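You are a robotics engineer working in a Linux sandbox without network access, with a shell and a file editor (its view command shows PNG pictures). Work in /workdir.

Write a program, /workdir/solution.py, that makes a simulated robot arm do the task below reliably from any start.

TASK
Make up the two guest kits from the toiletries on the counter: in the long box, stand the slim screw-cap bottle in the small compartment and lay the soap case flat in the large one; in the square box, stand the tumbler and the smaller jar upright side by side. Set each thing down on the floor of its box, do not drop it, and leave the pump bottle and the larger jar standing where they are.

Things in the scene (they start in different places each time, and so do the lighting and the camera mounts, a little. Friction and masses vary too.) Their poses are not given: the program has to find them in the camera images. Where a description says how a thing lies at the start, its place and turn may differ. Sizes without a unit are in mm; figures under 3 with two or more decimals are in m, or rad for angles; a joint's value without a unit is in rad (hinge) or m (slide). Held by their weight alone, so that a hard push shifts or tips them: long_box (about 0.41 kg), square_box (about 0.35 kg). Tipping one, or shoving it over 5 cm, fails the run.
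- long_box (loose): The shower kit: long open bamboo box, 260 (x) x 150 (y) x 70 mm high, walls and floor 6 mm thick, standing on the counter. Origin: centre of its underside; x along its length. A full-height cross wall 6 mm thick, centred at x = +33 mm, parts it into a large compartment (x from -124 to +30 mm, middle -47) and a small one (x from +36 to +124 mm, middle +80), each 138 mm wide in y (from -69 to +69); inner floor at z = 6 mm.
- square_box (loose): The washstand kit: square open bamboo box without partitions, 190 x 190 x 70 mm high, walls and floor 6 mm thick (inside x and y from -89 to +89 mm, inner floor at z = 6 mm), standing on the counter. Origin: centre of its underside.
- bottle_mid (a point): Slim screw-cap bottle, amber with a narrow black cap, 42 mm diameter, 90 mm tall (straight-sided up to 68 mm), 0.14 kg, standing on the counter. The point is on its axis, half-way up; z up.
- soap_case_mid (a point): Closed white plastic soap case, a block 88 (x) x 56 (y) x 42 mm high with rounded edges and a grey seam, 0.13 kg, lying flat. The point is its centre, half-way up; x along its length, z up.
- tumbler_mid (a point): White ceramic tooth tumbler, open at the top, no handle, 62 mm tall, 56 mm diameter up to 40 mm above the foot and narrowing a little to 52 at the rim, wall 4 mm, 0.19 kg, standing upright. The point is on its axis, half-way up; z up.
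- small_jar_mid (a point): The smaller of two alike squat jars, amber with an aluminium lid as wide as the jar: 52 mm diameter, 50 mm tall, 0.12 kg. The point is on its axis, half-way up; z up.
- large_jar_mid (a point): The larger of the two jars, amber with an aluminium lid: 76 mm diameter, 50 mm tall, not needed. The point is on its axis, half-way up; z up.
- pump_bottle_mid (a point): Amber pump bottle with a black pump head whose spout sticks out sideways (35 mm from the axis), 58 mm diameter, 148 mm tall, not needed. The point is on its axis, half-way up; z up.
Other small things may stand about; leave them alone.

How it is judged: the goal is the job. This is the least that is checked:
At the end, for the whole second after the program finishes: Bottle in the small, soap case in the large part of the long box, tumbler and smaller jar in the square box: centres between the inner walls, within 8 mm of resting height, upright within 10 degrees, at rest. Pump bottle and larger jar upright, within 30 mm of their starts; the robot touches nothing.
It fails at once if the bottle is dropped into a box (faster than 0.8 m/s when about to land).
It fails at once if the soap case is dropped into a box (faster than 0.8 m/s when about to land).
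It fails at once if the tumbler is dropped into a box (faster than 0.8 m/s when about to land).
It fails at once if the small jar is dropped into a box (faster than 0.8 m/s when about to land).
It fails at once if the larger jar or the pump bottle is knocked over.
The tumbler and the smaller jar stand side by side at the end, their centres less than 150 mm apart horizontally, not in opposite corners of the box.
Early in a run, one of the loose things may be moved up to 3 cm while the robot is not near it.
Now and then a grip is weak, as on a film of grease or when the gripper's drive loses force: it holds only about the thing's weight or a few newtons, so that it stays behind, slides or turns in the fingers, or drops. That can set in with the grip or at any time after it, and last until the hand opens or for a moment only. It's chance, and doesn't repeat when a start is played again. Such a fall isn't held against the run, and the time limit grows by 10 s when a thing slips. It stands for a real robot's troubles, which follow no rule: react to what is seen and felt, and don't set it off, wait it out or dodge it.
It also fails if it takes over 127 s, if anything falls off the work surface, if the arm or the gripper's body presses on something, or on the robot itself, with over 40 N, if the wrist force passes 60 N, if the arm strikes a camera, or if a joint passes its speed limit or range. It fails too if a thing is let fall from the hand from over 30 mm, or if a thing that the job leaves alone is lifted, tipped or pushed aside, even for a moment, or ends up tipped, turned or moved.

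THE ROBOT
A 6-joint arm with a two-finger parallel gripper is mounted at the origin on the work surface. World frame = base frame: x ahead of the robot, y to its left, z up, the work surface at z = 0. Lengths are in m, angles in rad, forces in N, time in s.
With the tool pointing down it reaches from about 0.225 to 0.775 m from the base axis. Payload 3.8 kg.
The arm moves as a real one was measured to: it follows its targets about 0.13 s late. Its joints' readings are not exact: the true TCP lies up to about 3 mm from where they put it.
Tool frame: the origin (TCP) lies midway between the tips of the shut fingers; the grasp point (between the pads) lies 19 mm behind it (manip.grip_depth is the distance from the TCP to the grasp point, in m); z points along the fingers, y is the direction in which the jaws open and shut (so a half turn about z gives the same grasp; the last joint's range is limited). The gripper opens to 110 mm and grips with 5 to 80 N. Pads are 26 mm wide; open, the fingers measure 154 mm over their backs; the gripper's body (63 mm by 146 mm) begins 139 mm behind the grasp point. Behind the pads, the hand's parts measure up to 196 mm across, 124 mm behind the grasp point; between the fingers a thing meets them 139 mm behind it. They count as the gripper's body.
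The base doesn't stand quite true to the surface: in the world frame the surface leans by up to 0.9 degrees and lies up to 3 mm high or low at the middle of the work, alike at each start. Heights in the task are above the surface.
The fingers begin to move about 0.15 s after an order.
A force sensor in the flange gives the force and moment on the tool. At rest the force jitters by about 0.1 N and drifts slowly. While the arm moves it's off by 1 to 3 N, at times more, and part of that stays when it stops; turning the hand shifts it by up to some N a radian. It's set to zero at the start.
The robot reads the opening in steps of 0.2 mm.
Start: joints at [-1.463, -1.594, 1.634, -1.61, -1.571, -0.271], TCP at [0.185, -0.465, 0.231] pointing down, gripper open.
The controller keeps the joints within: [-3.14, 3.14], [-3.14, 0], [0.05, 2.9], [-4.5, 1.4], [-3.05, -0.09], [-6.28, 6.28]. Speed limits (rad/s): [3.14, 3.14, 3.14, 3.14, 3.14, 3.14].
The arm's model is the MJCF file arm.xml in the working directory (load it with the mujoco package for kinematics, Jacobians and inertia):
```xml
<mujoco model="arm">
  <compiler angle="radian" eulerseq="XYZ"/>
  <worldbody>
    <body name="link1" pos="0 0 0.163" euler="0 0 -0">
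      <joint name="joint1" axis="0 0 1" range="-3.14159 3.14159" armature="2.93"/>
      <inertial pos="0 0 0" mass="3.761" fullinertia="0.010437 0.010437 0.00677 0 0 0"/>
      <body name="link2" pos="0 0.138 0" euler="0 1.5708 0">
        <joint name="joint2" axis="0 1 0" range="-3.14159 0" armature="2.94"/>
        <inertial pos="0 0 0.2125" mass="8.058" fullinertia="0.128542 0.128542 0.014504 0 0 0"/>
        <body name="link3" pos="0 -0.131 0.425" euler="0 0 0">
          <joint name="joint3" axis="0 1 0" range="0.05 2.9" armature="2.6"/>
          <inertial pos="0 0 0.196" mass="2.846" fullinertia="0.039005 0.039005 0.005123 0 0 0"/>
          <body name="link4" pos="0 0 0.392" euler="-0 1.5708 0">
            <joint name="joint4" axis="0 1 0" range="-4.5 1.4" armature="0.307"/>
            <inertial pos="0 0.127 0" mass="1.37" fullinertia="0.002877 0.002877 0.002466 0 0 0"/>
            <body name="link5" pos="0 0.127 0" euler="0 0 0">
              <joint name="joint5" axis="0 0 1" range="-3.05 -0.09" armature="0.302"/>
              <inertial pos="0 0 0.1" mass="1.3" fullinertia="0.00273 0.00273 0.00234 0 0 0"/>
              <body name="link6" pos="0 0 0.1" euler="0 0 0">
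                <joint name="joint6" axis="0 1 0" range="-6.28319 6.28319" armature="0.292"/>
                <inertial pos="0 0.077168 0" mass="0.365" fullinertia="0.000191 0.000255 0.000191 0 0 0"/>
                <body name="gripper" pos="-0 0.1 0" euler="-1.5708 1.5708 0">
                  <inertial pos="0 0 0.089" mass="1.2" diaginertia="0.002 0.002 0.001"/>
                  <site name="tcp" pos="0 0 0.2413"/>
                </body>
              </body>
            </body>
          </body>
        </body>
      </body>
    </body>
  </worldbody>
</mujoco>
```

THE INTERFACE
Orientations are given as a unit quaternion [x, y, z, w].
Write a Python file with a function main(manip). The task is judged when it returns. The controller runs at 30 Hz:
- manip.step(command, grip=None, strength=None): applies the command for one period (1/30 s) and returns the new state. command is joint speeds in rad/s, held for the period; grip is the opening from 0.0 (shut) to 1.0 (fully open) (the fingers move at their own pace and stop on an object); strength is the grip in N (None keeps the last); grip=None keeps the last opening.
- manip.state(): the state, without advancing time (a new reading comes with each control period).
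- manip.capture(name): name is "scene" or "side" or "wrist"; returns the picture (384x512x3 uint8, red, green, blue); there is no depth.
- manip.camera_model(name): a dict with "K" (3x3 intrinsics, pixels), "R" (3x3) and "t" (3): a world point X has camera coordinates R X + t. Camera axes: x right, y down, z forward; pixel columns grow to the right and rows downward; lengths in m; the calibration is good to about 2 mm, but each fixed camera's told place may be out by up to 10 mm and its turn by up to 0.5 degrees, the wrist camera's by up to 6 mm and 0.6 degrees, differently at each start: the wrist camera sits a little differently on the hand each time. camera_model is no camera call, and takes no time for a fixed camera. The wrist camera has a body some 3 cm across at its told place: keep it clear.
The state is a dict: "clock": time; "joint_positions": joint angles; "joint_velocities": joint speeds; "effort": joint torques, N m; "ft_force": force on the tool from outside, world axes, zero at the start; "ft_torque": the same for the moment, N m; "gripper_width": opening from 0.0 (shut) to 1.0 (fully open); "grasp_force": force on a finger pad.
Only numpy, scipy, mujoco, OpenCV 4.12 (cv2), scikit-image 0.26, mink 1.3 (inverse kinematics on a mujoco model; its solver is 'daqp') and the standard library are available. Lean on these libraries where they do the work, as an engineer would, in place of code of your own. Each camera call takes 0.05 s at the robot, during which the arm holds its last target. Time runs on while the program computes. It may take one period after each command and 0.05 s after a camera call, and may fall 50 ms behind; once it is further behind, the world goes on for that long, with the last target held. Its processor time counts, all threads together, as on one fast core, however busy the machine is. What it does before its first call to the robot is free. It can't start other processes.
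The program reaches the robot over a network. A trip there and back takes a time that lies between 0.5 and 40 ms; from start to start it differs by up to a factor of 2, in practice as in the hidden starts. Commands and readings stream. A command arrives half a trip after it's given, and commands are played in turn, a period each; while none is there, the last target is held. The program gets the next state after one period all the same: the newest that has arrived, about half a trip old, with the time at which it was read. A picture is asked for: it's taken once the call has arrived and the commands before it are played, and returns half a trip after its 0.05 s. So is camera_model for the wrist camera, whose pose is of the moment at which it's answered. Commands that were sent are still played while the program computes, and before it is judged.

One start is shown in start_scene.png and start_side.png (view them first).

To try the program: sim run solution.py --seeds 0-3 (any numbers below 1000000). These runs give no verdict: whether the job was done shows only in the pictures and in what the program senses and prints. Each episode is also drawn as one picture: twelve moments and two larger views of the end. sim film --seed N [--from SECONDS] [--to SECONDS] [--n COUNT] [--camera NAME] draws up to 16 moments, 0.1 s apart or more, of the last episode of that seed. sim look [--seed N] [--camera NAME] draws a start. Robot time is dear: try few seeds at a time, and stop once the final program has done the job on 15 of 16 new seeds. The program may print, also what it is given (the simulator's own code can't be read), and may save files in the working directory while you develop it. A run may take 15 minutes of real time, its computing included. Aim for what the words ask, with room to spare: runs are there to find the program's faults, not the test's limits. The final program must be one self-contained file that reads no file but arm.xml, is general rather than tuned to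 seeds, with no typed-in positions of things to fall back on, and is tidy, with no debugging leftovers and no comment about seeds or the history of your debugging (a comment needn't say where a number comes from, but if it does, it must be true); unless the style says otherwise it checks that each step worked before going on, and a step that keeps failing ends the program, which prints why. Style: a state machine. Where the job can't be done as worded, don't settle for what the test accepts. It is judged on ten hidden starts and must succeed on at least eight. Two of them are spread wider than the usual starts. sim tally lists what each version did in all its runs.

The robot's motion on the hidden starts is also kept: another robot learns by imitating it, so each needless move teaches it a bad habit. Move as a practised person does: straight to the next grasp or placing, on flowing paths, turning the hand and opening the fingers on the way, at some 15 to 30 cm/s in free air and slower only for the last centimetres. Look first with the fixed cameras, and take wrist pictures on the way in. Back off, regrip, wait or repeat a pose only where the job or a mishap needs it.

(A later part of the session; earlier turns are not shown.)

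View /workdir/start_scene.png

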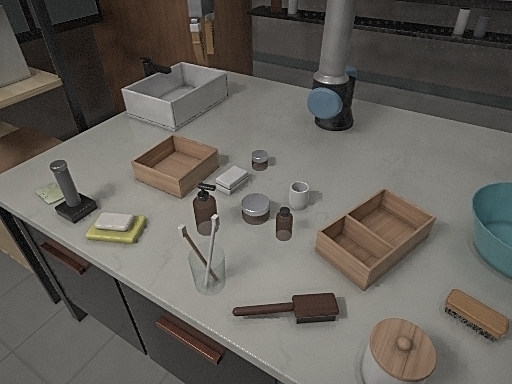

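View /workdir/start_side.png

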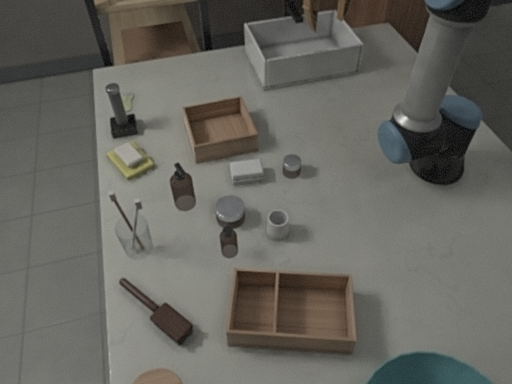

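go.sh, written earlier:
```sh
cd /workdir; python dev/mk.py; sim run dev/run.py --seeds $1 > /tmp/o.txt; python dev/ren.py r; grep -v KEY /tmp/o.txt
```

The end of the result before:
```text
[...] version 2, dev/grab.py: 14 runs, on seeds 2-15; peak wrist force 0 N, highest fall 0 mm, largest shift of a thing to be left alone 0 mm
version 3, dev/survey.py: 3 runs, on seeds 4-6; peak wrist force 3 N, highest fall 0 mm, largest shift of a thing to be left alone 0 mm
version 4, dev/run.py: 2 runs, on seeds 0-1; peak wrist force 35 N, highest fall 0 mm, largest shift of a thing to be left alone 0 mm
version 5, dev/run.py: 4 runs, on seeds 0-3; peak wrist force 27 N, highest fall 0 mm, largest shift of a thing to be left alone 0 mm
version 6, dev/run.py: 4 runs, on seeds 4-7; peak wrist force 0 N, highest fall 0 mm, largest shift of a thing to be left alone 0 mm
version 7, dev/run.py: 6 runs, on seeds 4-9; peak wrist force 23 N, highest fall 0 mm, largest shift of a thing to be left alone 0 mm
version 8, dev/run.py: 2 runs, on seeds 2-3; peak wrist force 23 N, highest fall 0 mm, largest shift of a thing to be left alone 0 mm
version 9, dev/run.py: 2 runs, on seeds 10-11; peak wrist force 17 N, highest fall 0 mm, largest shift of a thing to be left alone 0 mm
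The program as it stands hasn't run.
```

```bash
cd /workdir; cp solution.py dev/sol_before_tidy.py; cat > /tmp/e.py <<'EOF'
import sys; sys.path.insert(0,'/workdir/dev')
from ed import *
rep('''    """A body of revolution. Sizes in mm, heights from the foot."""''',
'''    """A body of revolution. Sizes in mm, heights from the foot. Rings are its circular edges, as rows of
    (height, radius, cue), and top is the colour of its upper face."""''')
rep('''EDGE_MAP, DARKER_MAP, COLOUR_MAP = 0, BINS // 2, BINS // 2 + BINS''',
'''DARKER_MAP, COLOUR_MAP = BINS // 2, BINS // 2 + BINS    # the maps: edges of any sign, signed edges, colours''')
rep('''BINS = 16                                       # edge directions told apart''','''BINS = 16                                               # edge directions told apart''')
rep('''        colours = [wood - 0.5,''','''        # In the order of WOOD ... IN_WOOD.
        colours = [wood - 0.5,''')
rep('''        scale, grey_scale = (0.5 * (energy + cv2.dilate(energy, None)) + 0.015 ** 2 for energy in (xx + yy, gx * gx + gy * gy))''',
'''        scale, grey_scale = (0.5 * (energy + cv2.dilate(energy, None)) + 0.015 ** 2
                             for energy in (xx + yy, gx * gx + gy * gy))''')
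rep('''Edge points of a thing (of the fingers if name is None) and''','''Edge points of a thing and''')
rep('''            thing, scores[name] = self.choose(pictures, self.candidates(pictures, Thing(name, 0, 0), places, 3, apart=0.1))''',
'''            candidates = self.candidates(pictures, Thing(name, 0, 0), places, 3, apart=0.1)
            thing, scores[name] = self.choose(pictures, candidates)''')
rep('''                step = np.linalg.solve(slopes.T * weights @ slopes + np.diag([2e4, 2e4, 50]), slopes.T @ (weights * offset))''',
'''                information = slopes.T * weights @ slopes + np.diag([2e4, 2e4, 50])
                step = np.linalg.solve(information, slopes.T @ (weights * offset))''')
rep('''        self.restart(self.SHOT, 0.0, np.diag([0.002] * 3 + [0.0007] * 3) ** 2 + np.outer(picture.twist, picture.twist) * 0.008 ** 2)''',
'''        mistiming = np.outer(picture.twist, picture.twist) * 0.008 ** 2
        self.restart(self.SHOT, 0.0, np.diag([0.002] * 3 + [0.0007] * 3) ** 2 + mistiming)''')
rep('''[s for s in sightings if s]''','sightings')
rep('''GRIP_FORCE, WEAK_FORCE = 22.0, 20.5   # the pads' force falls off as soon as a thing slides''',
'''GRIP_FORCE = 22.0
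WEAK_FORCE = 20.5                   # the pads' force falls off as soon as a thing slides''')
rep('''"""Rows of (place, yaw, extra cost), the nicest first."""''','''"""Rows of (place, yaw, extra cost) in the thing's compartment."""''')
rep('''            seats = [(SIDE_BY_SIDE * np.cos(turn), SIDE_BY_SIDE * np.sin(turn), turn) for turn in np.arange(4) * np.pi / 2]''',
'''            seats = [(SIDE_BY_SIDE * np.cos(turn), SIDE_BY_SIDE * np.sin(turn), turn)
                     for turn in np.arange(4) * np.pi / 2]''')
rep('''        return [(xy, start[3] + turn, 0.7 * (4 - free)) for xy, free in zip(places, room) if free
                for turn in np.radians([0, -45, 45, -90, 90, 135, -135, 180])]''',
'''        yaws = [self.nearest_yaw(start[3] + turn, start, 2 * np.pi) for turn in np.arange(8) * np.pi / 4]
        return [(xy, yaw, 0.7 * (4 - free)) for xy, free in zip(places, room) if free for yaw in yaws]''')
rep('''class GiveUp(Exception):
    pass''','''class GiveUp(Exception):
    """A step keeps failing."""''')
rep('''self.arm.play(arm.end + LAG)''','''arm.play(arm.end + LAG)''')
rep('''    def look(self):
        """Take a wrist picture and refine what it shows, while the arm goes on. Returns the scores."""
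        arm = self.arm
        picture = arm.meanwhile(arm.picture("wrist", self.grasp.load if self.holding else None).prepare())''',
'''    def picture(self, camera):
        return self.arm.picture(camera, self.grasp.load if self.holding else None)

    def look(self):
        """Take a wrist picture and refine what it shows, while the arm goes on. Returns the scores."""
        arm = self.arm
        picture = arm.meanwhile(self.picture("wrist").prepare())''')
rep('''[self.arm.picture(camera) for camera in ("wrist", "scene", "side")]''','''[self.picture(camera) for camera in ("wrist", "scene", "side")]''')
rep('''        picture = arm.picture("wrist")
        if self.planner.is_home''','''        picture = self.picture("wrist")
        if self.planner.is_home''')
rep('''            self.world.avoid(arm.tcp)
            arm.back_off()
''','''            self.world.avoid(arm.tcp)
            arm.back_off()
            if not self.holding and not arm.wanted_opening:     # the fingers were closing
                arm.opening = arm.wanted_opening = grasp.opening
''')
rep('''            arm.add(np.r_[centre, arm.goal[2], yaw, 0.0] - arm.goal)''',
'''            reach = np.linalg.norm(centre)
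            arm.add(np.r_[centre * np.clip(reach, 0.3, 0.7) / reach, arm.goal[2], yaw, 0.0] - arm.goal)''')
save()
EOF
python /tmp/e.py; awk 'length>120{print FNR}' solution.py; python -m pyflakes solution.py 2>&1 | head; python -c "import solution"; sim run solution.py --seeds 100-103
```

```text
seed 100: ran (36.28 s, 2.09 s of it while the program computed)
  peaks (forces smoothed over 0.04 s; joint_speed as a share of its limit): {'wrist_N': 17.06, 'joint_speed': 0.46}
  printed:
    5.5 s, tumbler: the grip went weak
    25.0 s, bottle: not seen where it was set down
    Both kits are made up.
seed 101: ran (33.72 s, 1.35 s of it while the program computed)
  peaks (forces smoothed over 0.04 s; joint_speed as a share of its limit): {'wrist_N': 11.47, 'joint_speed': 0.38}
  printed:
    Both kits are made up.
seed 102: ran (32.08 s, 1.32 s of it while the program computed)
  peaks (forces smoothed over 0.04 s; joint_speed as a share of its limit): {'wrist_N': 12.45, 'joint_speed': 0.45}
  printed:
    5.4 s, small jar: the grip went weak
    Both kits are made up.
seed 103: ran (32.38 s, 1.37 s of it while the program computed)
  peaks (forces smoothed over 0.04 s; joint_speed as a share of its limit): {'wrist_N': 12.76, 'joint_speed': 0.29}
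  printed:
    Both kits are made up.
seed 100 drawn, picture: /workdir/pics/film_43_100.png
seed 101 drawn, picture: /workdir/pics/film_43_101.png
seed 102 drawn, picture: /workdir/pics/film_43_102.png
seed 103 drawn, picture: /workdir/pics/film_43_103.png
4 run
```

View /workdir/pics/film_43_100.png

View /workdir/pics/film_43_101.png

View /workdir/pics/film_43_102.png

View /workdir/pics/film_43_103.png

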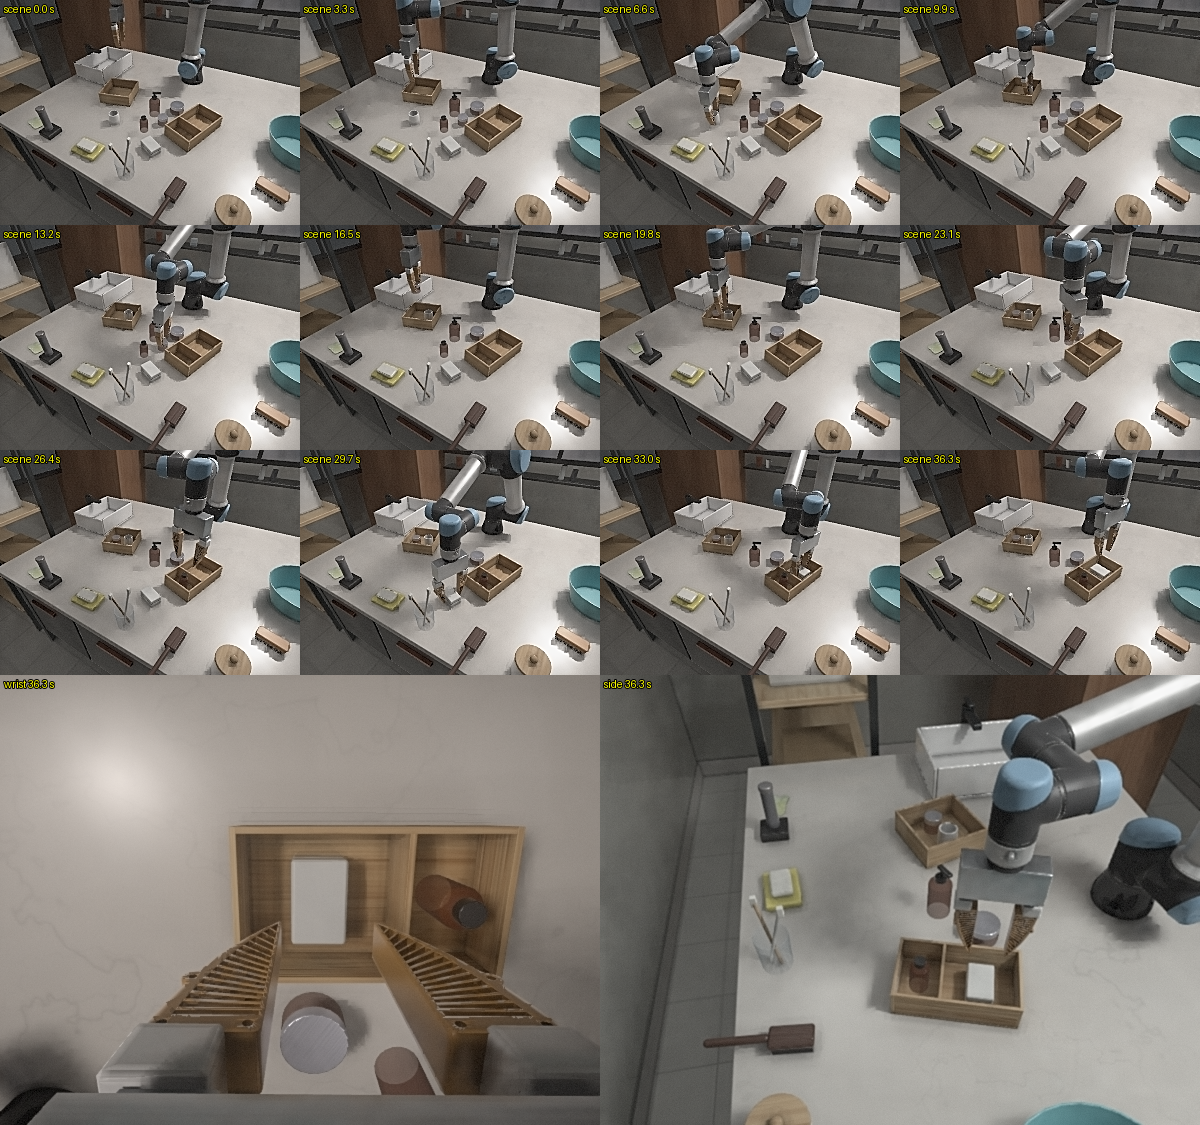

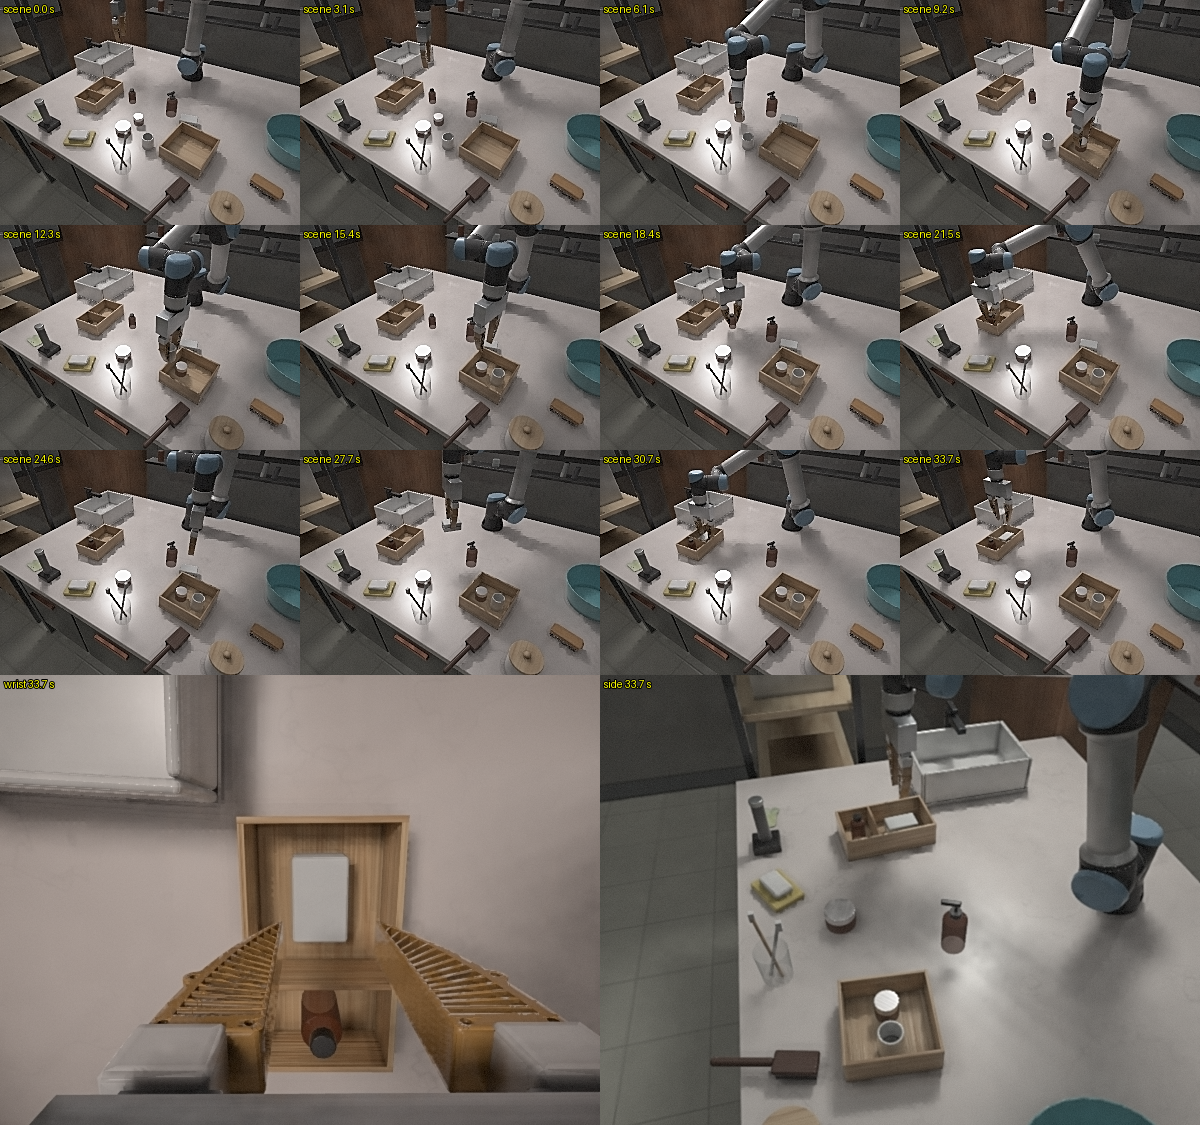

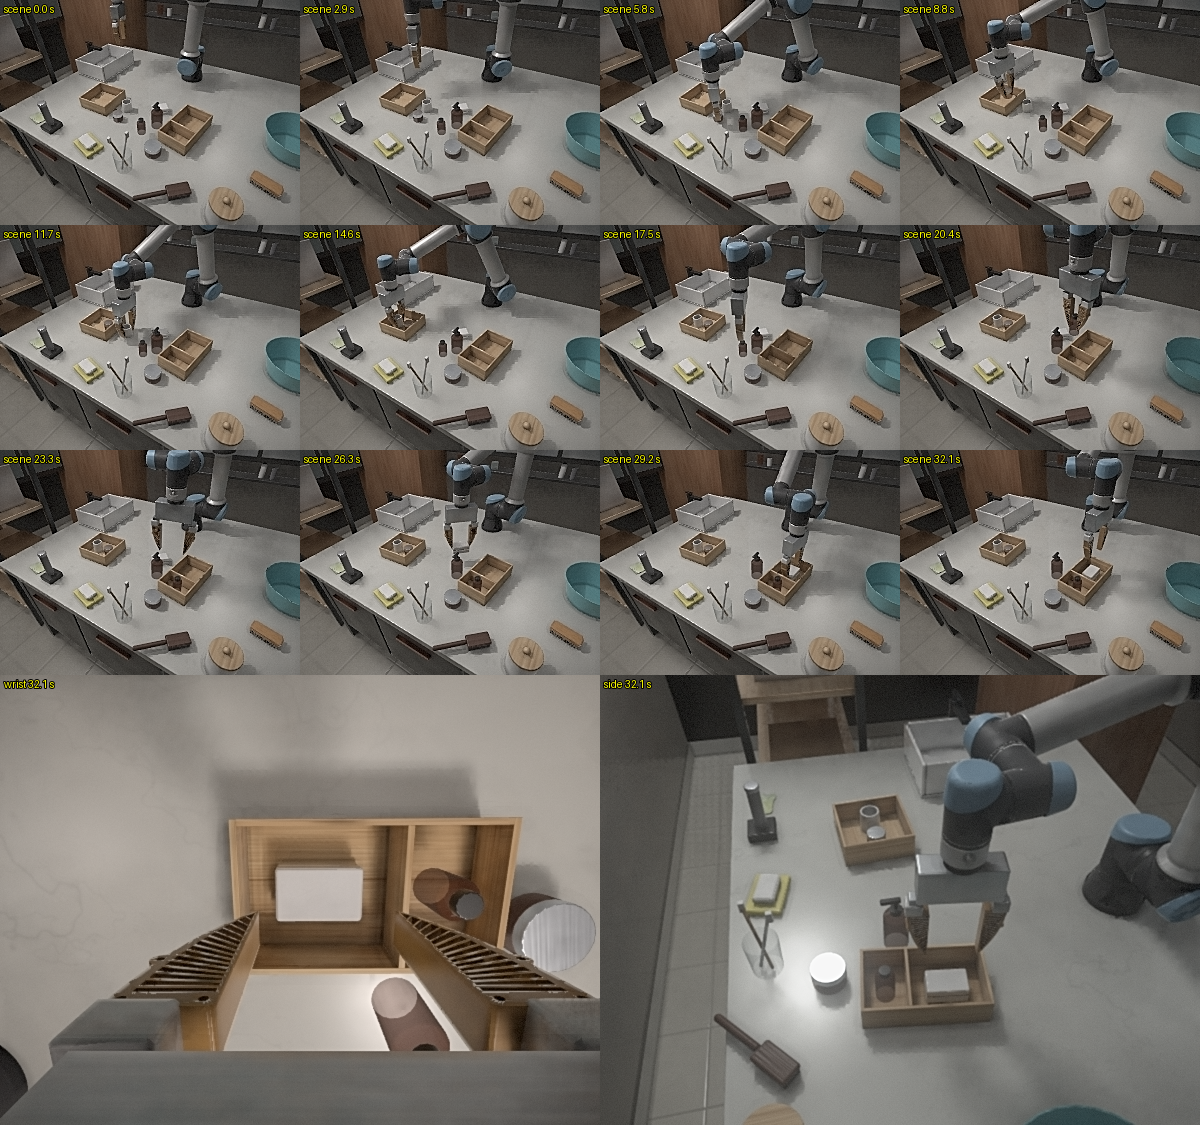

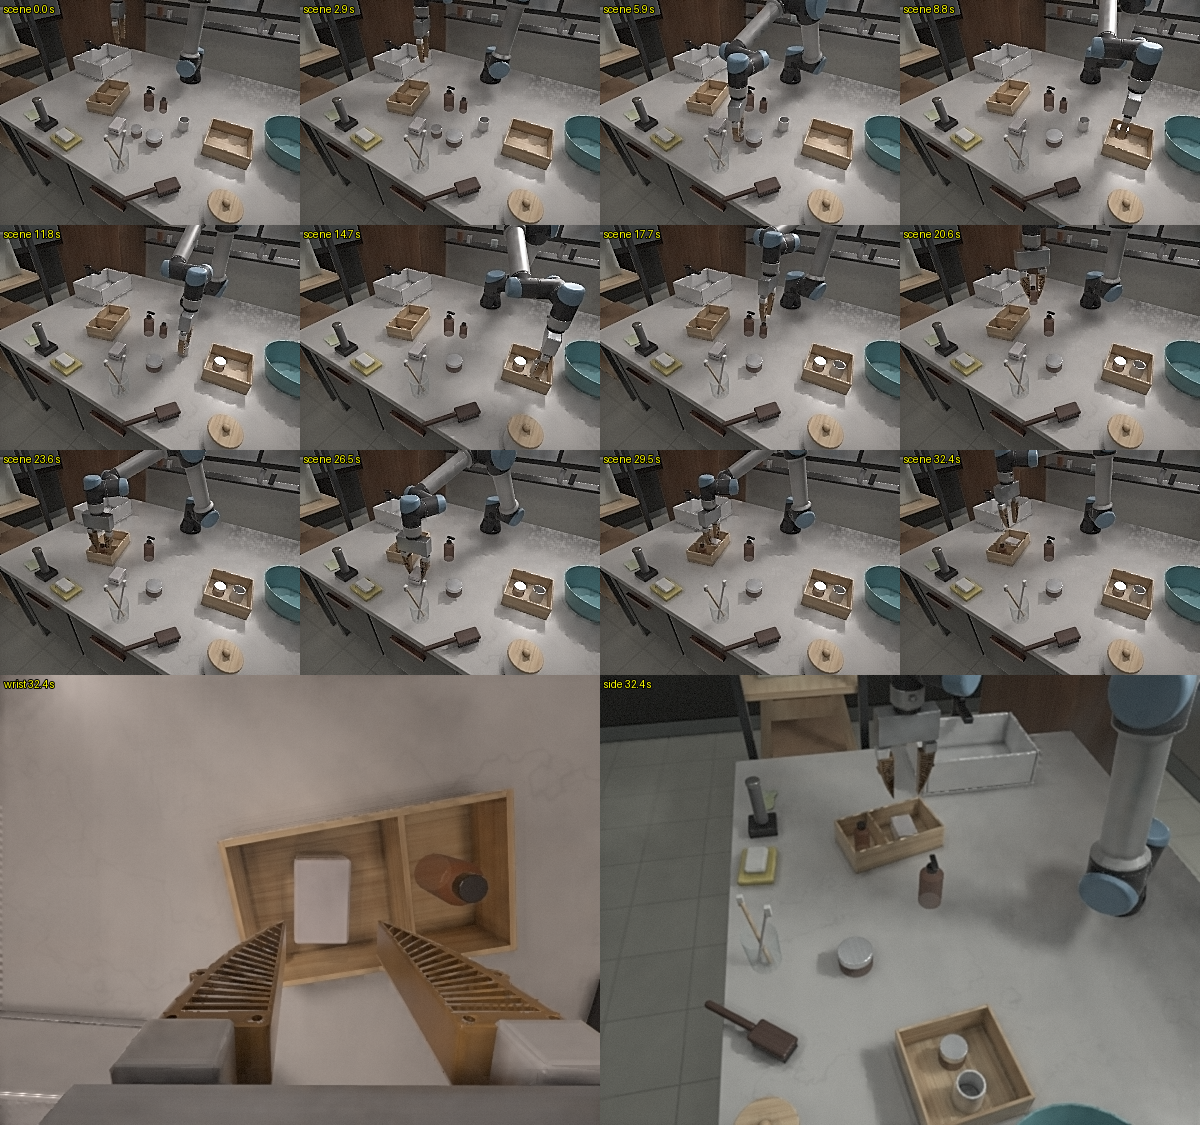

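```bash
cd /workdir; ls data/r*.pkl; cat > /tmp/g.py <<'EOF'
import pickle,glob,numpy as np
for f in sorted(glob.glob('data/r*.pkl')):
    d=pickle.load(open(f,'rb')); log=d['log']
    for i in range(1,len(log)):
        if log[i][0]=='carry' and log[i-1][0]=='take':
            j=i
            while j<len(log) and log[j][0]=='carry': j+=1
            g=[l[3]['grasp_force'] for l in log[i:j]]
            print(f[5:],'%.1f'%log[i][3]['clock'],np.round([l[3]['grasp_force'] for l in log[i-4:i+6]],1),'min %.1f'%min(g), 'at',int(np.argmin(g)),log[j][0] if j<len(log) else '')
EOF
python /tmp/g.py; sim film --seed 102 --from 4.6 --to 7.6 --n 16 --camera wrist
```

```text
data/r0.pkl
data/r1.pkl
data/r10.pkl
data/r11.pkl
data/r2.pkl
data/r3.pkl
data/r4.pkl
data/r5.pkl
data/r6.pkl
data/r7.pkl
data/r8.pkl
data/r9.pkl
r0.pkl 5.4 [ 0.1 22.  22.  22.  22.  22.  22.  22.  22.  22. ] min 22.0 at 42 set_down
r0.pkl 12.1 [ 0.1 22.  22.  22.  22.  22.  22.  22.  22.  22. ] min 22.0 at 11 set_down
r0.pkl 21.3 [ 0.1 22.  22.  22.  22.  22.  22.  22.  22.  22. ] min 22.0 at 29 set_down
r0.pkl 27.3 [ 0. 22. 22. 22. 22. 22. 22. 22. 22. 22.] min 22.0 at 31 set_down
r1.pkl 5.4 [ 6.4 22.  22.  22.  22.  22.  22.  22.  22.  22. ] min 22.0 at 53 set_down
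r1.pkl 13.4 [ 3.3 22.  22.  22.  22.  22.  22.  22.  22.  22. ] min 22.0 at 11 set_down
r1.pkl 23.2 [ 5.8 22.  22.  22.  22.  22.  22.  22.  22.  22. ] min 10.3 at 31 set_down
r1.pkl 28.7 [ 0.  20.2 22.  22.  22.  22.  22.  22.   7.5  5.4] min 0.0 at 13 recover
r1.pkl 34.1 [ 0.  20.2 22.  22.  22.  22.  22.  22.  22.  22. ] min 22.0 at 38 set_down
r10.pkl 7.9 [ 0.1 22.  22.  22.  22.  22.  22.  22.  22.  22. ] min 22.0 at 41 set_down
r10.pkl 18.7 [ 0. 22. 22. 22. 22. 22. 22. 22. 22. 22.] min 22.0 at 33 set_down
r10.pkl 26.1 [ 1.3 22.  22.  22.  22.  22.  22.  22.  22.  22. ] min 22.0 at 36 set_down
r10.pkl 33.6 [ 0.1 21.8 22.5 22.5 22.5 22.5 22.5 22.5 22.4 22.4] min 22.4 at 4 recover
r11.pkl 10.6 [ 5.7 22.  22.  22.  22.  22.  16.1  5.3  3.7  3.3] min 5.3 at 3 set_down
r11.pkl 12.3 [ 5.9 22.  22.  22.  22.  22.  22.  22.  22.  22. ] min 22.0 at 23 set_down
r11.pkl 24.8 [ 7.  22.  22.  22.  22.  22.  22.  20.3 19.4 19.3] min 0.0 at 17 recover
r11.pkl 29.3 [ 0.2 22.  22.  22.  22.  22.  22.  22.  22.  22. ] min 22.0 at 9 set_down
r11.pkl 35.6 [ 6.9 22.  22.  22.  22.  22.  22.  22.  22.  22. ] min 22.0 at 23 set_down
r11.pkl 43.8 [ 0.  12.6 22.  22.  22.  22.  22.  22.  22.  22. ] min 22.0 at 0 recover
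r2.pkl 5.7 [ 0. 22. 22. 22. 22. 22. 22. 22. 22. 22.] min 22.0 at 62 set_down
r2.pkl 16.8 [ 0.6 22.  22.  22.  22.  22.  22.  22.  22.  22. ] min 22.0 at 1 set_down
r2.pkl 24.2 [ 1.2 22.  22.  22.  22.  22.  22.  22.  22.  22. ] min 22.0 at 13 set_down
r2.pkl 31.3 [ 1.4 22.  22.  22.  22.  22.  22.  22.  22.  22. ] min 22.0 at 41 set_down
r3.pkl 5.1 [ 3.8 22.  22.  22.  22.  22.  22.  22.  22.  22. ] min 22.0 at 4 set_down
r3.pkl 16.1 [ 4.7 22.  22.  22.  22.  22.  22.  22.  22.  22. ] min 22.0 at 3 set_down
r3.pkl 23.2 [ 5.7 22.  22.  22.  22.  22.  22.  22.  22.  22. ] min 22.0 at 29 set_down
r3.pkl 29.9 [ 6.2 22.  22.  22.  22.  22.  22.  22.  22.  22. ] min 22.0 at 63 set_down
r3.pkl 40.9 [ 6.5 22.  22.  22.  22.  22.  10.5  7.8  7.2  7. ] min 10.5 at 2 set_down
r3.pkl 42.3 [ 6.5 22.  22.  22.  22.  22.  22.  22.  22.  22. ] min 22.0 at 76 set_down
r3.pkl 49.6 [ 6.9 22.  22.  22.  22.  22.  22.  22.  22.  22. ] min 22.0 at 16 set_down
r3.pkl 56.2 [ 0.5 22.  22.  22.  22.  22.  22.  22.  22.  22. ] min 22.0 at 78 set_down
r3.pkl 71.8 [ 8.8 22.  22.  22.  22.  22.  22.  22.  22.  22. ] min 22.0 at 77 set_down
r3.pkl 78.8 [ 9.1 22.  22.  22.  22.  22.  22.  22.  22.  22. ] min 22.0 at 9 set_down
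r3.pkl 89.6 [ 0. 22. 22. 22. 22. 22. 22. 22. 22. 22.] min 22.0 at 0 set_down
r3.pkl 101.1 [ 0. 22. 22. 22. 22. 22. 22. 22. 22. 22.] min 22.0 at 0 set_down
r3.pkl 108.9 [ 0.  19.4 22.  22.  22.  22.  22.  22.  22.  22. ] min 22.0 at 43 set_down
r4.pkl 5.2 [ 0. 22. 22. 22. 22. 22. 22. 22. 22. 22.] min 22.0 at 24 set_down
r4.pkl 10.7 [ 0.8 22.  22.  22.  22.  22.  22.  22.  22.  22. ] min 10.2 at 23 set_down
r4.pkl 16.2 [ 0.1 22.  22.  22.  22.  22.  22.  11.4  9.8  9.4] min 11.4 at 3 set_down
r4.pkl 18.3 [ 0. 22. 22. 22. 22. 22. 22. 22. 22. 22.] min 22.0 at 9 set_down
r4.pkl 24.8 [ 0.8 22.  22.  22.  22.  22.  22.  22.  22.  22. ] min 22.0 at 52 set_down
r5.pkl 5.4 [ 0.8 22.  22.  22.  22.  22.  22.  22.  22.  22. ] min 22.0 at 35 set_down
r5.pkl 11.4 [ 0.8 22.  22.  22.  22.  22.  22.  22.  22.  22. ] min 22.0 at 9 set_down
r5.pkl 18.6 [ 0.1 22.  22.  22.  22.  22.  22.  22.  22.  22. ] min 22.0 at 29 set_down
r5.pkl 24.3 [ 1.5 22.  22.  22.  22.  22.  22.  22.  22.  22. ] min 22.0 at 28 set_down
r6.pkl 5.1 [ 0.8 22.  22.  22.  22.  22.  22.  22.  22.  22. ] min 22.0 at 26 set_down
r6.pkl 10.4 [ 0.2 22.  22.  22.  22.  22.  22.  22.  22.  22. ] min 22.0 at 30 set_down
r6.pkl 16.9 [ 1.3 22.  22.  22.  22.  22.  22.  22.  22.  22. ] min 22.0 at 37 set_down
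r6.pkl 23.5 [ 0.2 22.  22.  22.  22.  22.  22.  22.  22.  22. ] min 22.0 at 33 set_down
r7.pkl 5.8 [ 0.  21.9 22.  22.  22.  22.  22.  22.  22.  22. ] min 22.0 at 38 set_down
r7.pkl 11.6 [ 0.  22.8 22.  22.  22.  22.  22.  22.  22.  22. ] min 22.0 at 12 set_down
r7.pkl 18.2 [ 0. 22. 22. 22. 22. 22. 22. 22. 22. 22.] min 22.0 at 38 set_down
r7.pkl 24.1 [ 0.  21.9 22.  22.  22.  22.  22.  22.  22.  22. ] min 22.0 at 39 set_down
r8.pkl 5.9 [ 0.1 22.  22.  22.  22.  22.  22.  22.  22.  22. ] min 22.0 at 33 set_down
r8.pkl 12.4 [ 1.4 22.  22.  22.  22.  22.  22.  22.  22.  22. ] min 22.0 at 10 set_down
r8.pkl 18.6 [ 0. 22. 22. 22. 22. 22. 22. 22. 22. 22.] min 22.0 at 32 set_down
r8.pkl 25.2 [ 0.1 22.  22.  22.  22.  22.  22.  22.  22.  22. ] min 22.0 at 32 set_down
r9.pkl 4.9 [ 6.4 22.  22.  22.  22.  22.  22.  22.  22.  22. ] min 22.0 at 32 set_down
r9.pkl 12.0 [ 4.1 22.  22.  22.  22.  22.  22.  22.  22.  22. ] min 22.0 at 30 set_down
r9.pkl 18.6 [ 5.5 22.  22.  22.  22.  22.  22.  22.  22.  22. ] min 22.0 at 36 set_down
r9.pkl 24.7 [ 0.  20.2 22.  22.  22.  22.  22.  22.  22.  22. ] min 22.0 at 39 set_down
picture: /workdir/pics/part_0_102.png
```

View /workdir/pics/part_0_102.png

```bash
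cd /workdir; cat > /tmp/g.py <<'EOF'
import pickle,glob,numpy as np,collections
R=collections.defaultdict(list)
for f in sorted(glob.glob('data/r*.pkl')):
    d=pickle.load(open(f,'rb'))
    for p in d['pics']:
        if p['state']=='release': R[p['name']].append((f[6:-4],round(float(p.get('scores',{}).get(p['name'],-1)),2)))
for k,v in R.items(): print(k,v)
EOF
python /tmp/g.py; sim film --seed 100 --from 24.2 --to 26.2 --n 6 --camera wrist; cat dev/t9.py | head -40
```

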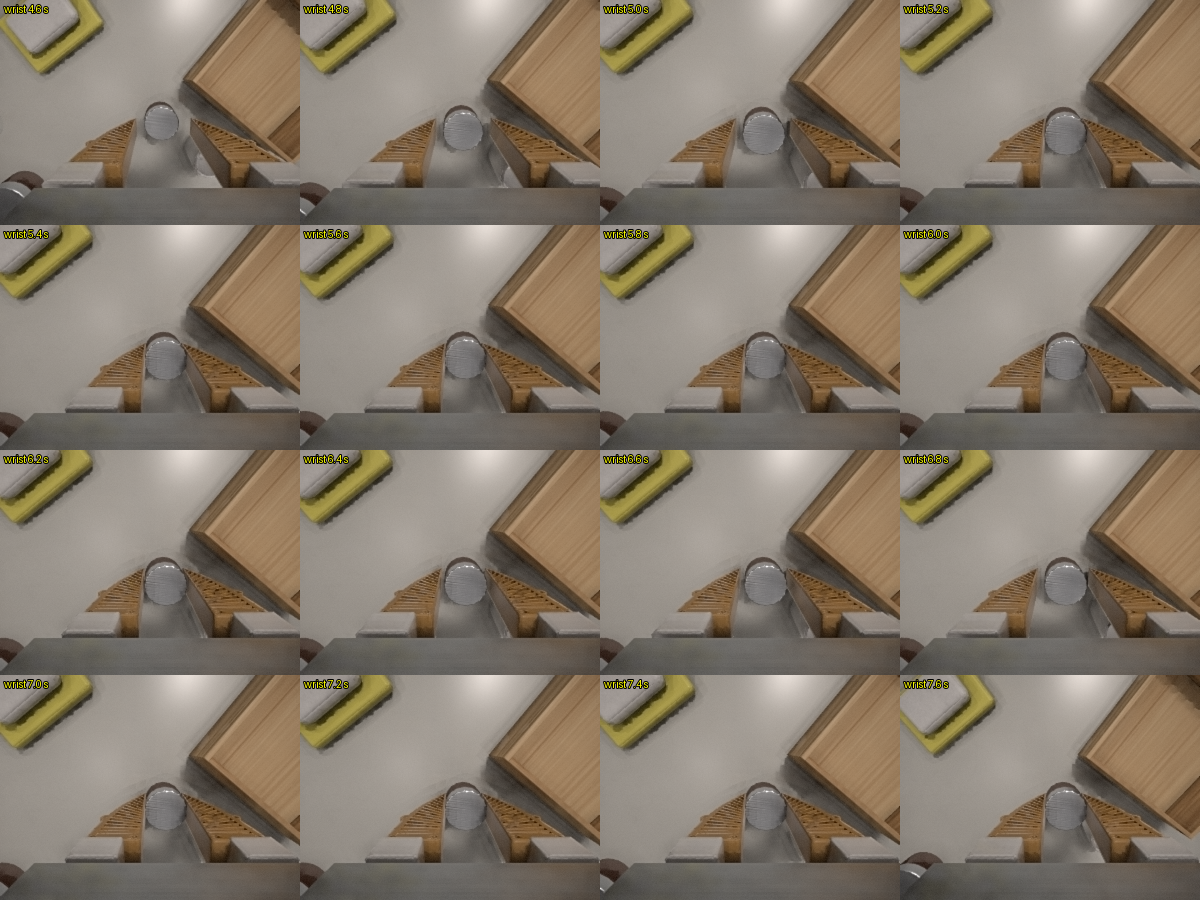

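```text
small jar [('0', 0.85), ('1', 0.78), ('10', 1.33), ('11', 1.38), ('2', 1.18), ('2', 1.32), ('3', 1.4), ('3', 1.14), ('3', 1.35), ('4', 1.27), ('5', 0.8), ('6', 0.92), ('7', 0.92), ('8', 1.36), ('9', 0.98)]
tumbler [('0', 0.45), ('1', 0.45), ('10', 1.1), ('11', 1.05), ('3', 1.18), ('3', 1.28), ('4', 0.84), ('4', 1.08), ('5', 1.34), ('6', 1.2), ('7', 1.2), ('8', 1.14), ('9', 1.26)]
bottle [('0', 1.01), ('1', 1.16), ('10', 0.92), ('11', 1.32), ('11', 1.13), ('3', 1.51), ('3', 0.95), ('4', 1.02), ('5', 1.14), ('6', 1.01), ('7', 1.09), ('8', 1.32), ('9', 1.2)]
soap case [('0', 1.08), ('1', 0.66), ('10', 1.24), ('11', 1.11), ('3', 1.05), ('3', 1.1), ('4', 1.19), ('5', 1.36), ('6', 1.19), ('7', 1.12), ('8', 1.05), ('9', 1.37)]
picture: /workdir/pics/part_1_100.png
# would a shifted thing be found again in the wrist pictures, and does an unshifted one stay?
from t1 import *
from collections import defaultdict
rng=np.random.default_rng(0); A=defaultdict(list)
for s in sys.argv[1:]:
 for r in load(s)['pics']:
  if r['state']!='approach': continue
  W,p=restore(r); sc=finish(W.observe(p,list(W.things),.04)); ref={k:replace(v) for k,v in W.things.items()}; mean,cov=W.mean.copy(),W.cov.copy()
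  for n in sc:
    d=np.linalg.norm(ref[n].xy-r['things'][n].xy)
    if d>.009: print(s,round(r['clock'],1),n,'jump %.0f score %.2f'%(d*1e3,sc[n]))
    if ref[n].floor or np.linalg.norm(ref[n].xy-r['hand'][0][:2])>.2: continue
    W.mean,W.cov=mean.copy(),cov.copy(); W.things={k:replace(v) for k,v in ref.items()}
    a=rng.uniform(0,7); d=rng.uniform(.008,.033)*np.array([np.cos(a),np.sin(a)]); t=W.things[n]; t.x+=d[0]; t.y+=d[1]; W.mean[W.POSE[n]][:2]+=d
    s2=finish(W.observe(p,list(W.things),.04)); e=np.linalg.norm(W.things[n].xy-ref[n].xy)*1e3
    A[n,n==r['name']].append(int(e) if e<4 else (int(e),round(float(s2.get(n,-1)),2),round(float(sc[n]),2)))
for k in sorted(A): print(k,A[k])
```

View /workdir/pics/part_1_100.png

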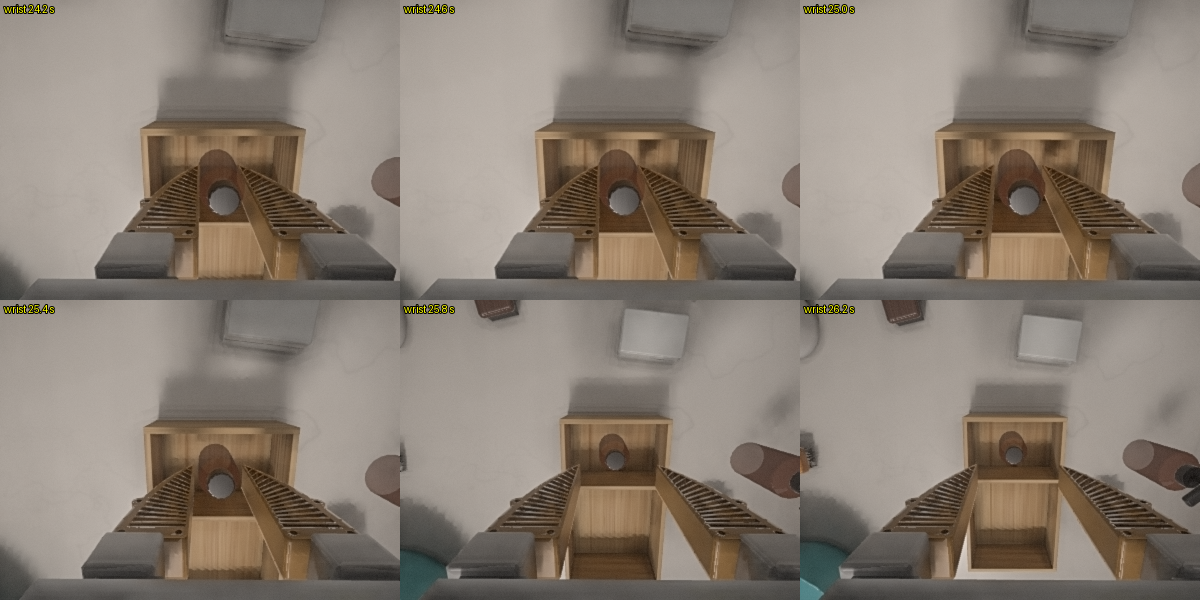

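```bash
cd /workdir; bash dev/go.sh 100-100; cat dev/t1.py; cat dev/t2.py; cat dev/t8.py
```

```text
seed 100: ran (34.43 s, 1.99 s of it while the program computed)
  peaks (forces smoothed over 0.04 s; joint_speed as a share of its limit): {'wrist_N': 19.55, 'joint_speed': 0.46}
  printed:
    23.1 s, bottle: not seen where it was set down
    FOUND ('bottle', array([0.56 , 0.172]), array([0., 0., 1.]), np.float64(0.006)) 1.21
    Both kits are made up.
seed 100 drawn, picture: /workdir/pics/film_44_100.png
1 run
import os; os.environ['OPENBLAS_NUM_THREADS']='1'
import sys,pickle; sys.path[:0]=['dev','.']
import solution as S; globals().update({k:v for k,v in vars(S).items() if not k.startswith('__')})
np.set_printoptions(precision=3,suppress=True,linewidth=170)
CP=np.array([-0.0769,0.0196,-0.2203])
def un(x):
    if isinstance(x,dict):
        d={k:un(v) for k,v in x.items() if k!='_'}
        return getattr(S,x['_'])(**d) if '_' in x else d
    if isinstance(x,(list,tuple)): return type(x)(un(v) for v in x)
    return x
def load(s): return un(pickle.load(open(f'data/r{s}.pkl','rb')))
def restore(r,after=False):
    W=World(CP); a=after and 'mean2' in r
    W.mean=r['mean2' if a else 'mean'].copy(); W.cov=r['cov'].copy(); W.things={k:replace(v) for k,v in r['things2' if a else 'things'].items()}
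    return W,finish(Picture(r['camera'],r['image'],r,r['hand'],r['load'],r['twist']).prepare())
def draw(W,pic,z=2,shot=0.):
    im=cv2.resize(pic.image[...,::-1],None,fx=z,fy=z,interpolation=cv2.INTER_CUBIC)
    ps={**W.poses(),**pic.load}; W.geometry.arrange(ps,pic.hand); eye=W.eye(pic,shot)
    for n,(c,R) in ps.items():
        t=W.things.get(n,Thing(n,0,0)); rows,pts,nr,pr=W.outline(t,eye,c,R); k=W.in_sight(pic,eye,pr)
        col=[(0,255,0),(0,255,0),(0,0,255),(255,0,255),(0,255,255),(255,255,0),(255,0,0),(0,128,255)][list(SHAPES).index(n)]
        if n=='long box':
            e=np.c_[np.full(8,.033),np.linspace(-.06,.06,8),np.full(8,.035)]@R.T+c; pts=np.vstack([pts,e]); k=np.r_[k,[True]*8]
        for p in eye.project(pts[k]): cv2.circle(im,tuple(np.int32(((p+.5)*z-.5)*8)),7,col,-1,cv2.LINE_AA,3)
    return im
from t1 import *
for s in range(16):
    d=pickle.load(open(f'data/s{s}.pkl','rb')); W=World(CP); t=time.process_time()
    P=[finish(Picture(n,d[n][0],d[n+'_m']).prepare()) for n in('scene','side')]
    sc=W.survey(P); print(s,'%.2fs'%(time.process_time()-t),np.array(list(sc.values())))
    pl=Planner(W); start=np.array([.185,-.465,.23,1.95,0])
    while 1:
        names=[n for n in HOME_BOX if not pl.is_home(n)]
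        if not names: break
        t=time.process_time(); g=min((finish(pl.grasp(W.things[n],start)) for n in names),key=lambda g:g.cost); t1=time.process_time()
        r0=finish(pl.route(start,g.pose,.066)); t2=time.process_time()
        p=finish(pl.placing(g,g.pose)); t3=time.process_time(); r=finish(pl.route(g.pose,p.pose,g.width,g))
        print('    %-10s gap %.1f slack %.0f w %.0f z %.0f turn %.2f | gap %.1f cost %.1f turn %.2f'%(g.thing.name,g.gap*1e3,g.slack*1e3,g.width*1e3,g.pose[2]*1e3,g.pose[3]-start[3],p.gap*1e3,p.cost,p.pose[3]-g.pose[3]),'route %.2f %.2f %.2f | %.2f %.2f %.2f'%(r0[0][0].delta[2],r0[0][1].start,r0[1],r[0][0].delta[2],r[0][1].start,r[1]),'ms',np.diff([t,t1,t2,t3,time.process_time()]).round(3)*1e3)
        W.put(p.thing); start=p.pose
        if not pl.is_home(g.thing.name): print('!!'); break
from t1 import *
from collections import defaultdict
A=defaultdict(list)
for s in sys.argv[1:]:
 for r in load(s)['pics']:
  if 'mean2' not in r or r['camera']!='wrist': continue
  W,p=restore(r); n=r['name']
  sc=finish(W.observe(p,[n] if r['state']=='release' else list(W.things),.012 if r['state']=='release' else .04))
  if r['state']!='carry': A[r['state'],n].append(round(float(sc.get(n,-1)),2))
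  else:
    th=Thing(n,0,0); t=W.template(p,th,p.load[n]); sl=np.arange(-.006,.04,.001); v=W.score(p,t,np.outer(sl,p.hand[1][:,2]))/(t[3]+.15)
    A['hand',n].append((int(sl[v.argmax()]*1e3),round(float(v.max()),2),round(float(v[sl>.01].max()),2)))
for k in sorted(A): print(k,A[k])
```

```bash
cd /workdir; cp solution.py dev/sol_a.py; S="0 1 4 5 6 7 8 9 10 11 100"; python dev/t8.py $S | grep bottle; cat > /tmp/sv.py <<'EOF'
import sys; sys.path.insert(0,'dev')
from t1 import *
out=[]
for s in range(16):
    d=pickle.load(open(f'data/s{s}.pkl','rb')); W=World(CP)
    P=[finish(Picture(n,d[n][0],d[n+'_m']).prepare()) for n in('scene','side')]
    sc=W.survey(P); out.append((round(float(sc['bottle']),2),*(W.things['bottle'].xy*1e3).round().astype(int).tolist()))
print(out)
EOF
python /tmp/sv.py
cat > /tmp/e.py <<'EOF'
import sys; sys.path.insert(0,'/workdir/dev')
from ed import *
rep('''[(0, 20, DARKER), (90, 11, DARKER)]''','''[(0, 20, DARKER), (90, 11, ANY)]''')
rep('''        elif thing.floor:                   # in a box, pale things stand out from the wood
            colours[np.isin(colours, (PALE, WHITE, SHADED))] = IN_WOOD''','''        elif thing.floor:                   # in a box, colourless faces stand out from the wood, even in glare
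            colours[np.isin(colours, (PALE, WHITE, SHADED, BLACK))] = IN_WOOD''')
save()
EOF
python /tmp/e.py;  python dev/t8.py $S | grep bottle; python /tmp/sv.py
```

```text
[(1.07, 523, -17), (1.1, 689, 17), (1.11, 658, -150), (1.12, 603, -154), (1.1, 692, -2), (1.03, 573, -136), (1.02, 632, 150), (1.1, 509, -153), (0.93, 621, 96), (1.09, 600, -8), (1.07, 532, 160), (0.97, 435, -26), (1.07, 504, 171), (1.05, 438, -35), (1.01, 511, 148), (1.11, 534, 16)]
[(1.02, 523, -18), (1.06, 690, 18), (1.04, 658, -150), (1.06, 603, -154), (1.1, 692, -2), (0.99, 573, -136), (1.03, 632, 150), (1.05, 509, -153), (0.95, 621, 96), (1.07, 600, -8), (1.05, 533, 160), (0.96, 435, -26), (1.04, 504, 171), (1.01, 438, -34), (1.0, 512, 149), (1.07, 534, 16)]
Traceback (most recent call last):
  File "/workdir/dev/t8.py", line 13, in <module>
    for k in sorted(A): print(k,A[k])
             ~~~~~~^^^
TypeError: '<' not supported between instances of 'str' and 'NoneType'
Traceback (most recent call last):
  File "/workdir/dev/t8.py", line 13, in <module>
    for k in sorted(A): print(k,A[k])
             ~~~~~~^^^
TypeError: '<' not supported between instances of 'str' and 'NoneType'
```

```bash
cd /workdir; sed -i 's/sorted(A)/sorted(A,key=str)/' dev/t8.py; S="0 1 4 5 6 7 8 9 10 11 100"; cp solution.py dev/sol_b.py; cp dev/sol_a.py solution.py; python dev/t8.py $S | grep bottle; cp dev/sol_b.py solution.py; echo; python dev/t8.py $S
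```

```text
('approach', 'bottle') [1.54, 1.25, 1.59, 1.55, 1.55, 1.53, 1.51, 1.51, 1.45, 1.41, 1.39]
('hand', 'bottle') [(1, 0.39, 0.23), (4, 0.39, 0.25), (2, 0.33, 0.21), (-1, 0.34, 0.24), (1, 0.36, 0.31), (0, 0.41, 0.21), (-3, 0.39, 0.35), (-5, 0.37, 0.2), (4, 0.42, 0.28), (1, 0.39, 0.26), (2, 0.37, 0.23)]
('release', 'bottle') [1.02, 1.15, 1.02, 1.14, 1.01, 1.09, 1.32, 1.2, 0.92, 1.32, 1.13, 0.35]
('search', 'bottle') [1.12]

('approach', 'bottle') [1.7, 1.4, 1.55, 1.55, 1.52, 1.52, 1.51, 1.56, 1.49, 1.51, 1.41]
('approach', 'small jar') [1.09, 1.1, 1.04, 1.07, 0.85, 0.85, 0.96, 0.86, 0.98, 1.03, 0.96, 0.94]
('approach', 'soap case') [1.22, 0.77, 1.05, 1.01, 1.38, 1.02, 1.15, 1.0, 1.27, 1.09, 1.05, 1.33]
('approach', 'tumbler') [1.16, 1.17, 1.1, 1.14, 1.13, 1.17, 1.23, 1.2, 1.18, 1.28, 1.22, 1.12, 1.0]
('hand', 'bottle') [(1, 0.39, 0.23), (4, 0.39, 0.25), (2, 0.33, 0.21), (-1, 0.34, 0.24), (1, 0.36, 0.31), (0, 0.41, 0.21), (-3, 0.39, 0.35), (-5, 0.37, 0.2), (4, 0.42, 0.28), (1, 0.39, 0.26), (2, 0.37, 0.23)]
('hand', 'small jar') [(-1, 0.31, 0.16), (3, 0.43, 0.21), (1, 0.38, 0.15), (1, 0.42, 0.25), (1, 0.41, 0.2), (1, 0.4, 0.24), (0, 0.4, 0.2), (0, 0.4, 0.22), (1, 0.4, 0.22), (-6, 0.27, 0.13), (-6, 0.31, 0.11), (4, 0.4, 0.26)]
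('hand', 'soap case') [(0, 0.46, 0.35), (-1, 0.33, 0.22), (-2, 0.39, 0.26), (4, 0.43, 0.36), (1, 0.36, 0.31), (-4, 0.43, 0.32), (-1, 0.47, 0.33), (6, 0.46, 0.33), (-1, 0.47, 0.37), (1, 0.45, 0.36), (-2, 0.41, 0.36)]
('hand', 'tumbler') [(1, 0.29, 0.25), (38, 0.29, 0.29), (1, 0.34, 0.24), (1, 0.32, 0.23), (1, 0.34, 0.23), (0, 0.31, 0.23), (0, 0.35, 0.32), (-1, 0.29, 0.21), (1, 0.33, 0.32), (38, 0.33, 0.33), (-2, 0.3, 0.26), (-1, 0.3, 0.26)]
('release', 'bottle') [1.47, 1.25, 1.41, 1.2, 1.33, 1.55, 1.48, 1.23, 1.51, 1.5, 1.25, 1.15]
('release', 'small jar') [1.24, 0.98, 1.27, 0.8, 0.92, 0.92, 1.36, 0.98, 1.33, 1.38, 0.98]
('release', 'soap case') [1.19, 1.15, 1.19, 1.36, 1.19, 1.12, 1.05, 1.37, 1.24, 1.11, 1.21]
('release', 'tumbler') [1.18, 1.11, 0.84, 1.08, 1.34, 1.2, 1.2, 1.14, 1.26, 1.1, 1.05, 1.39]
('search', 'bottle') [1.51]
('search', 'small jar') [0.81]
('search', 'tumbler') [1.15, -1.0]
('search', None) [-1.0, -1.0, -1.0]
```

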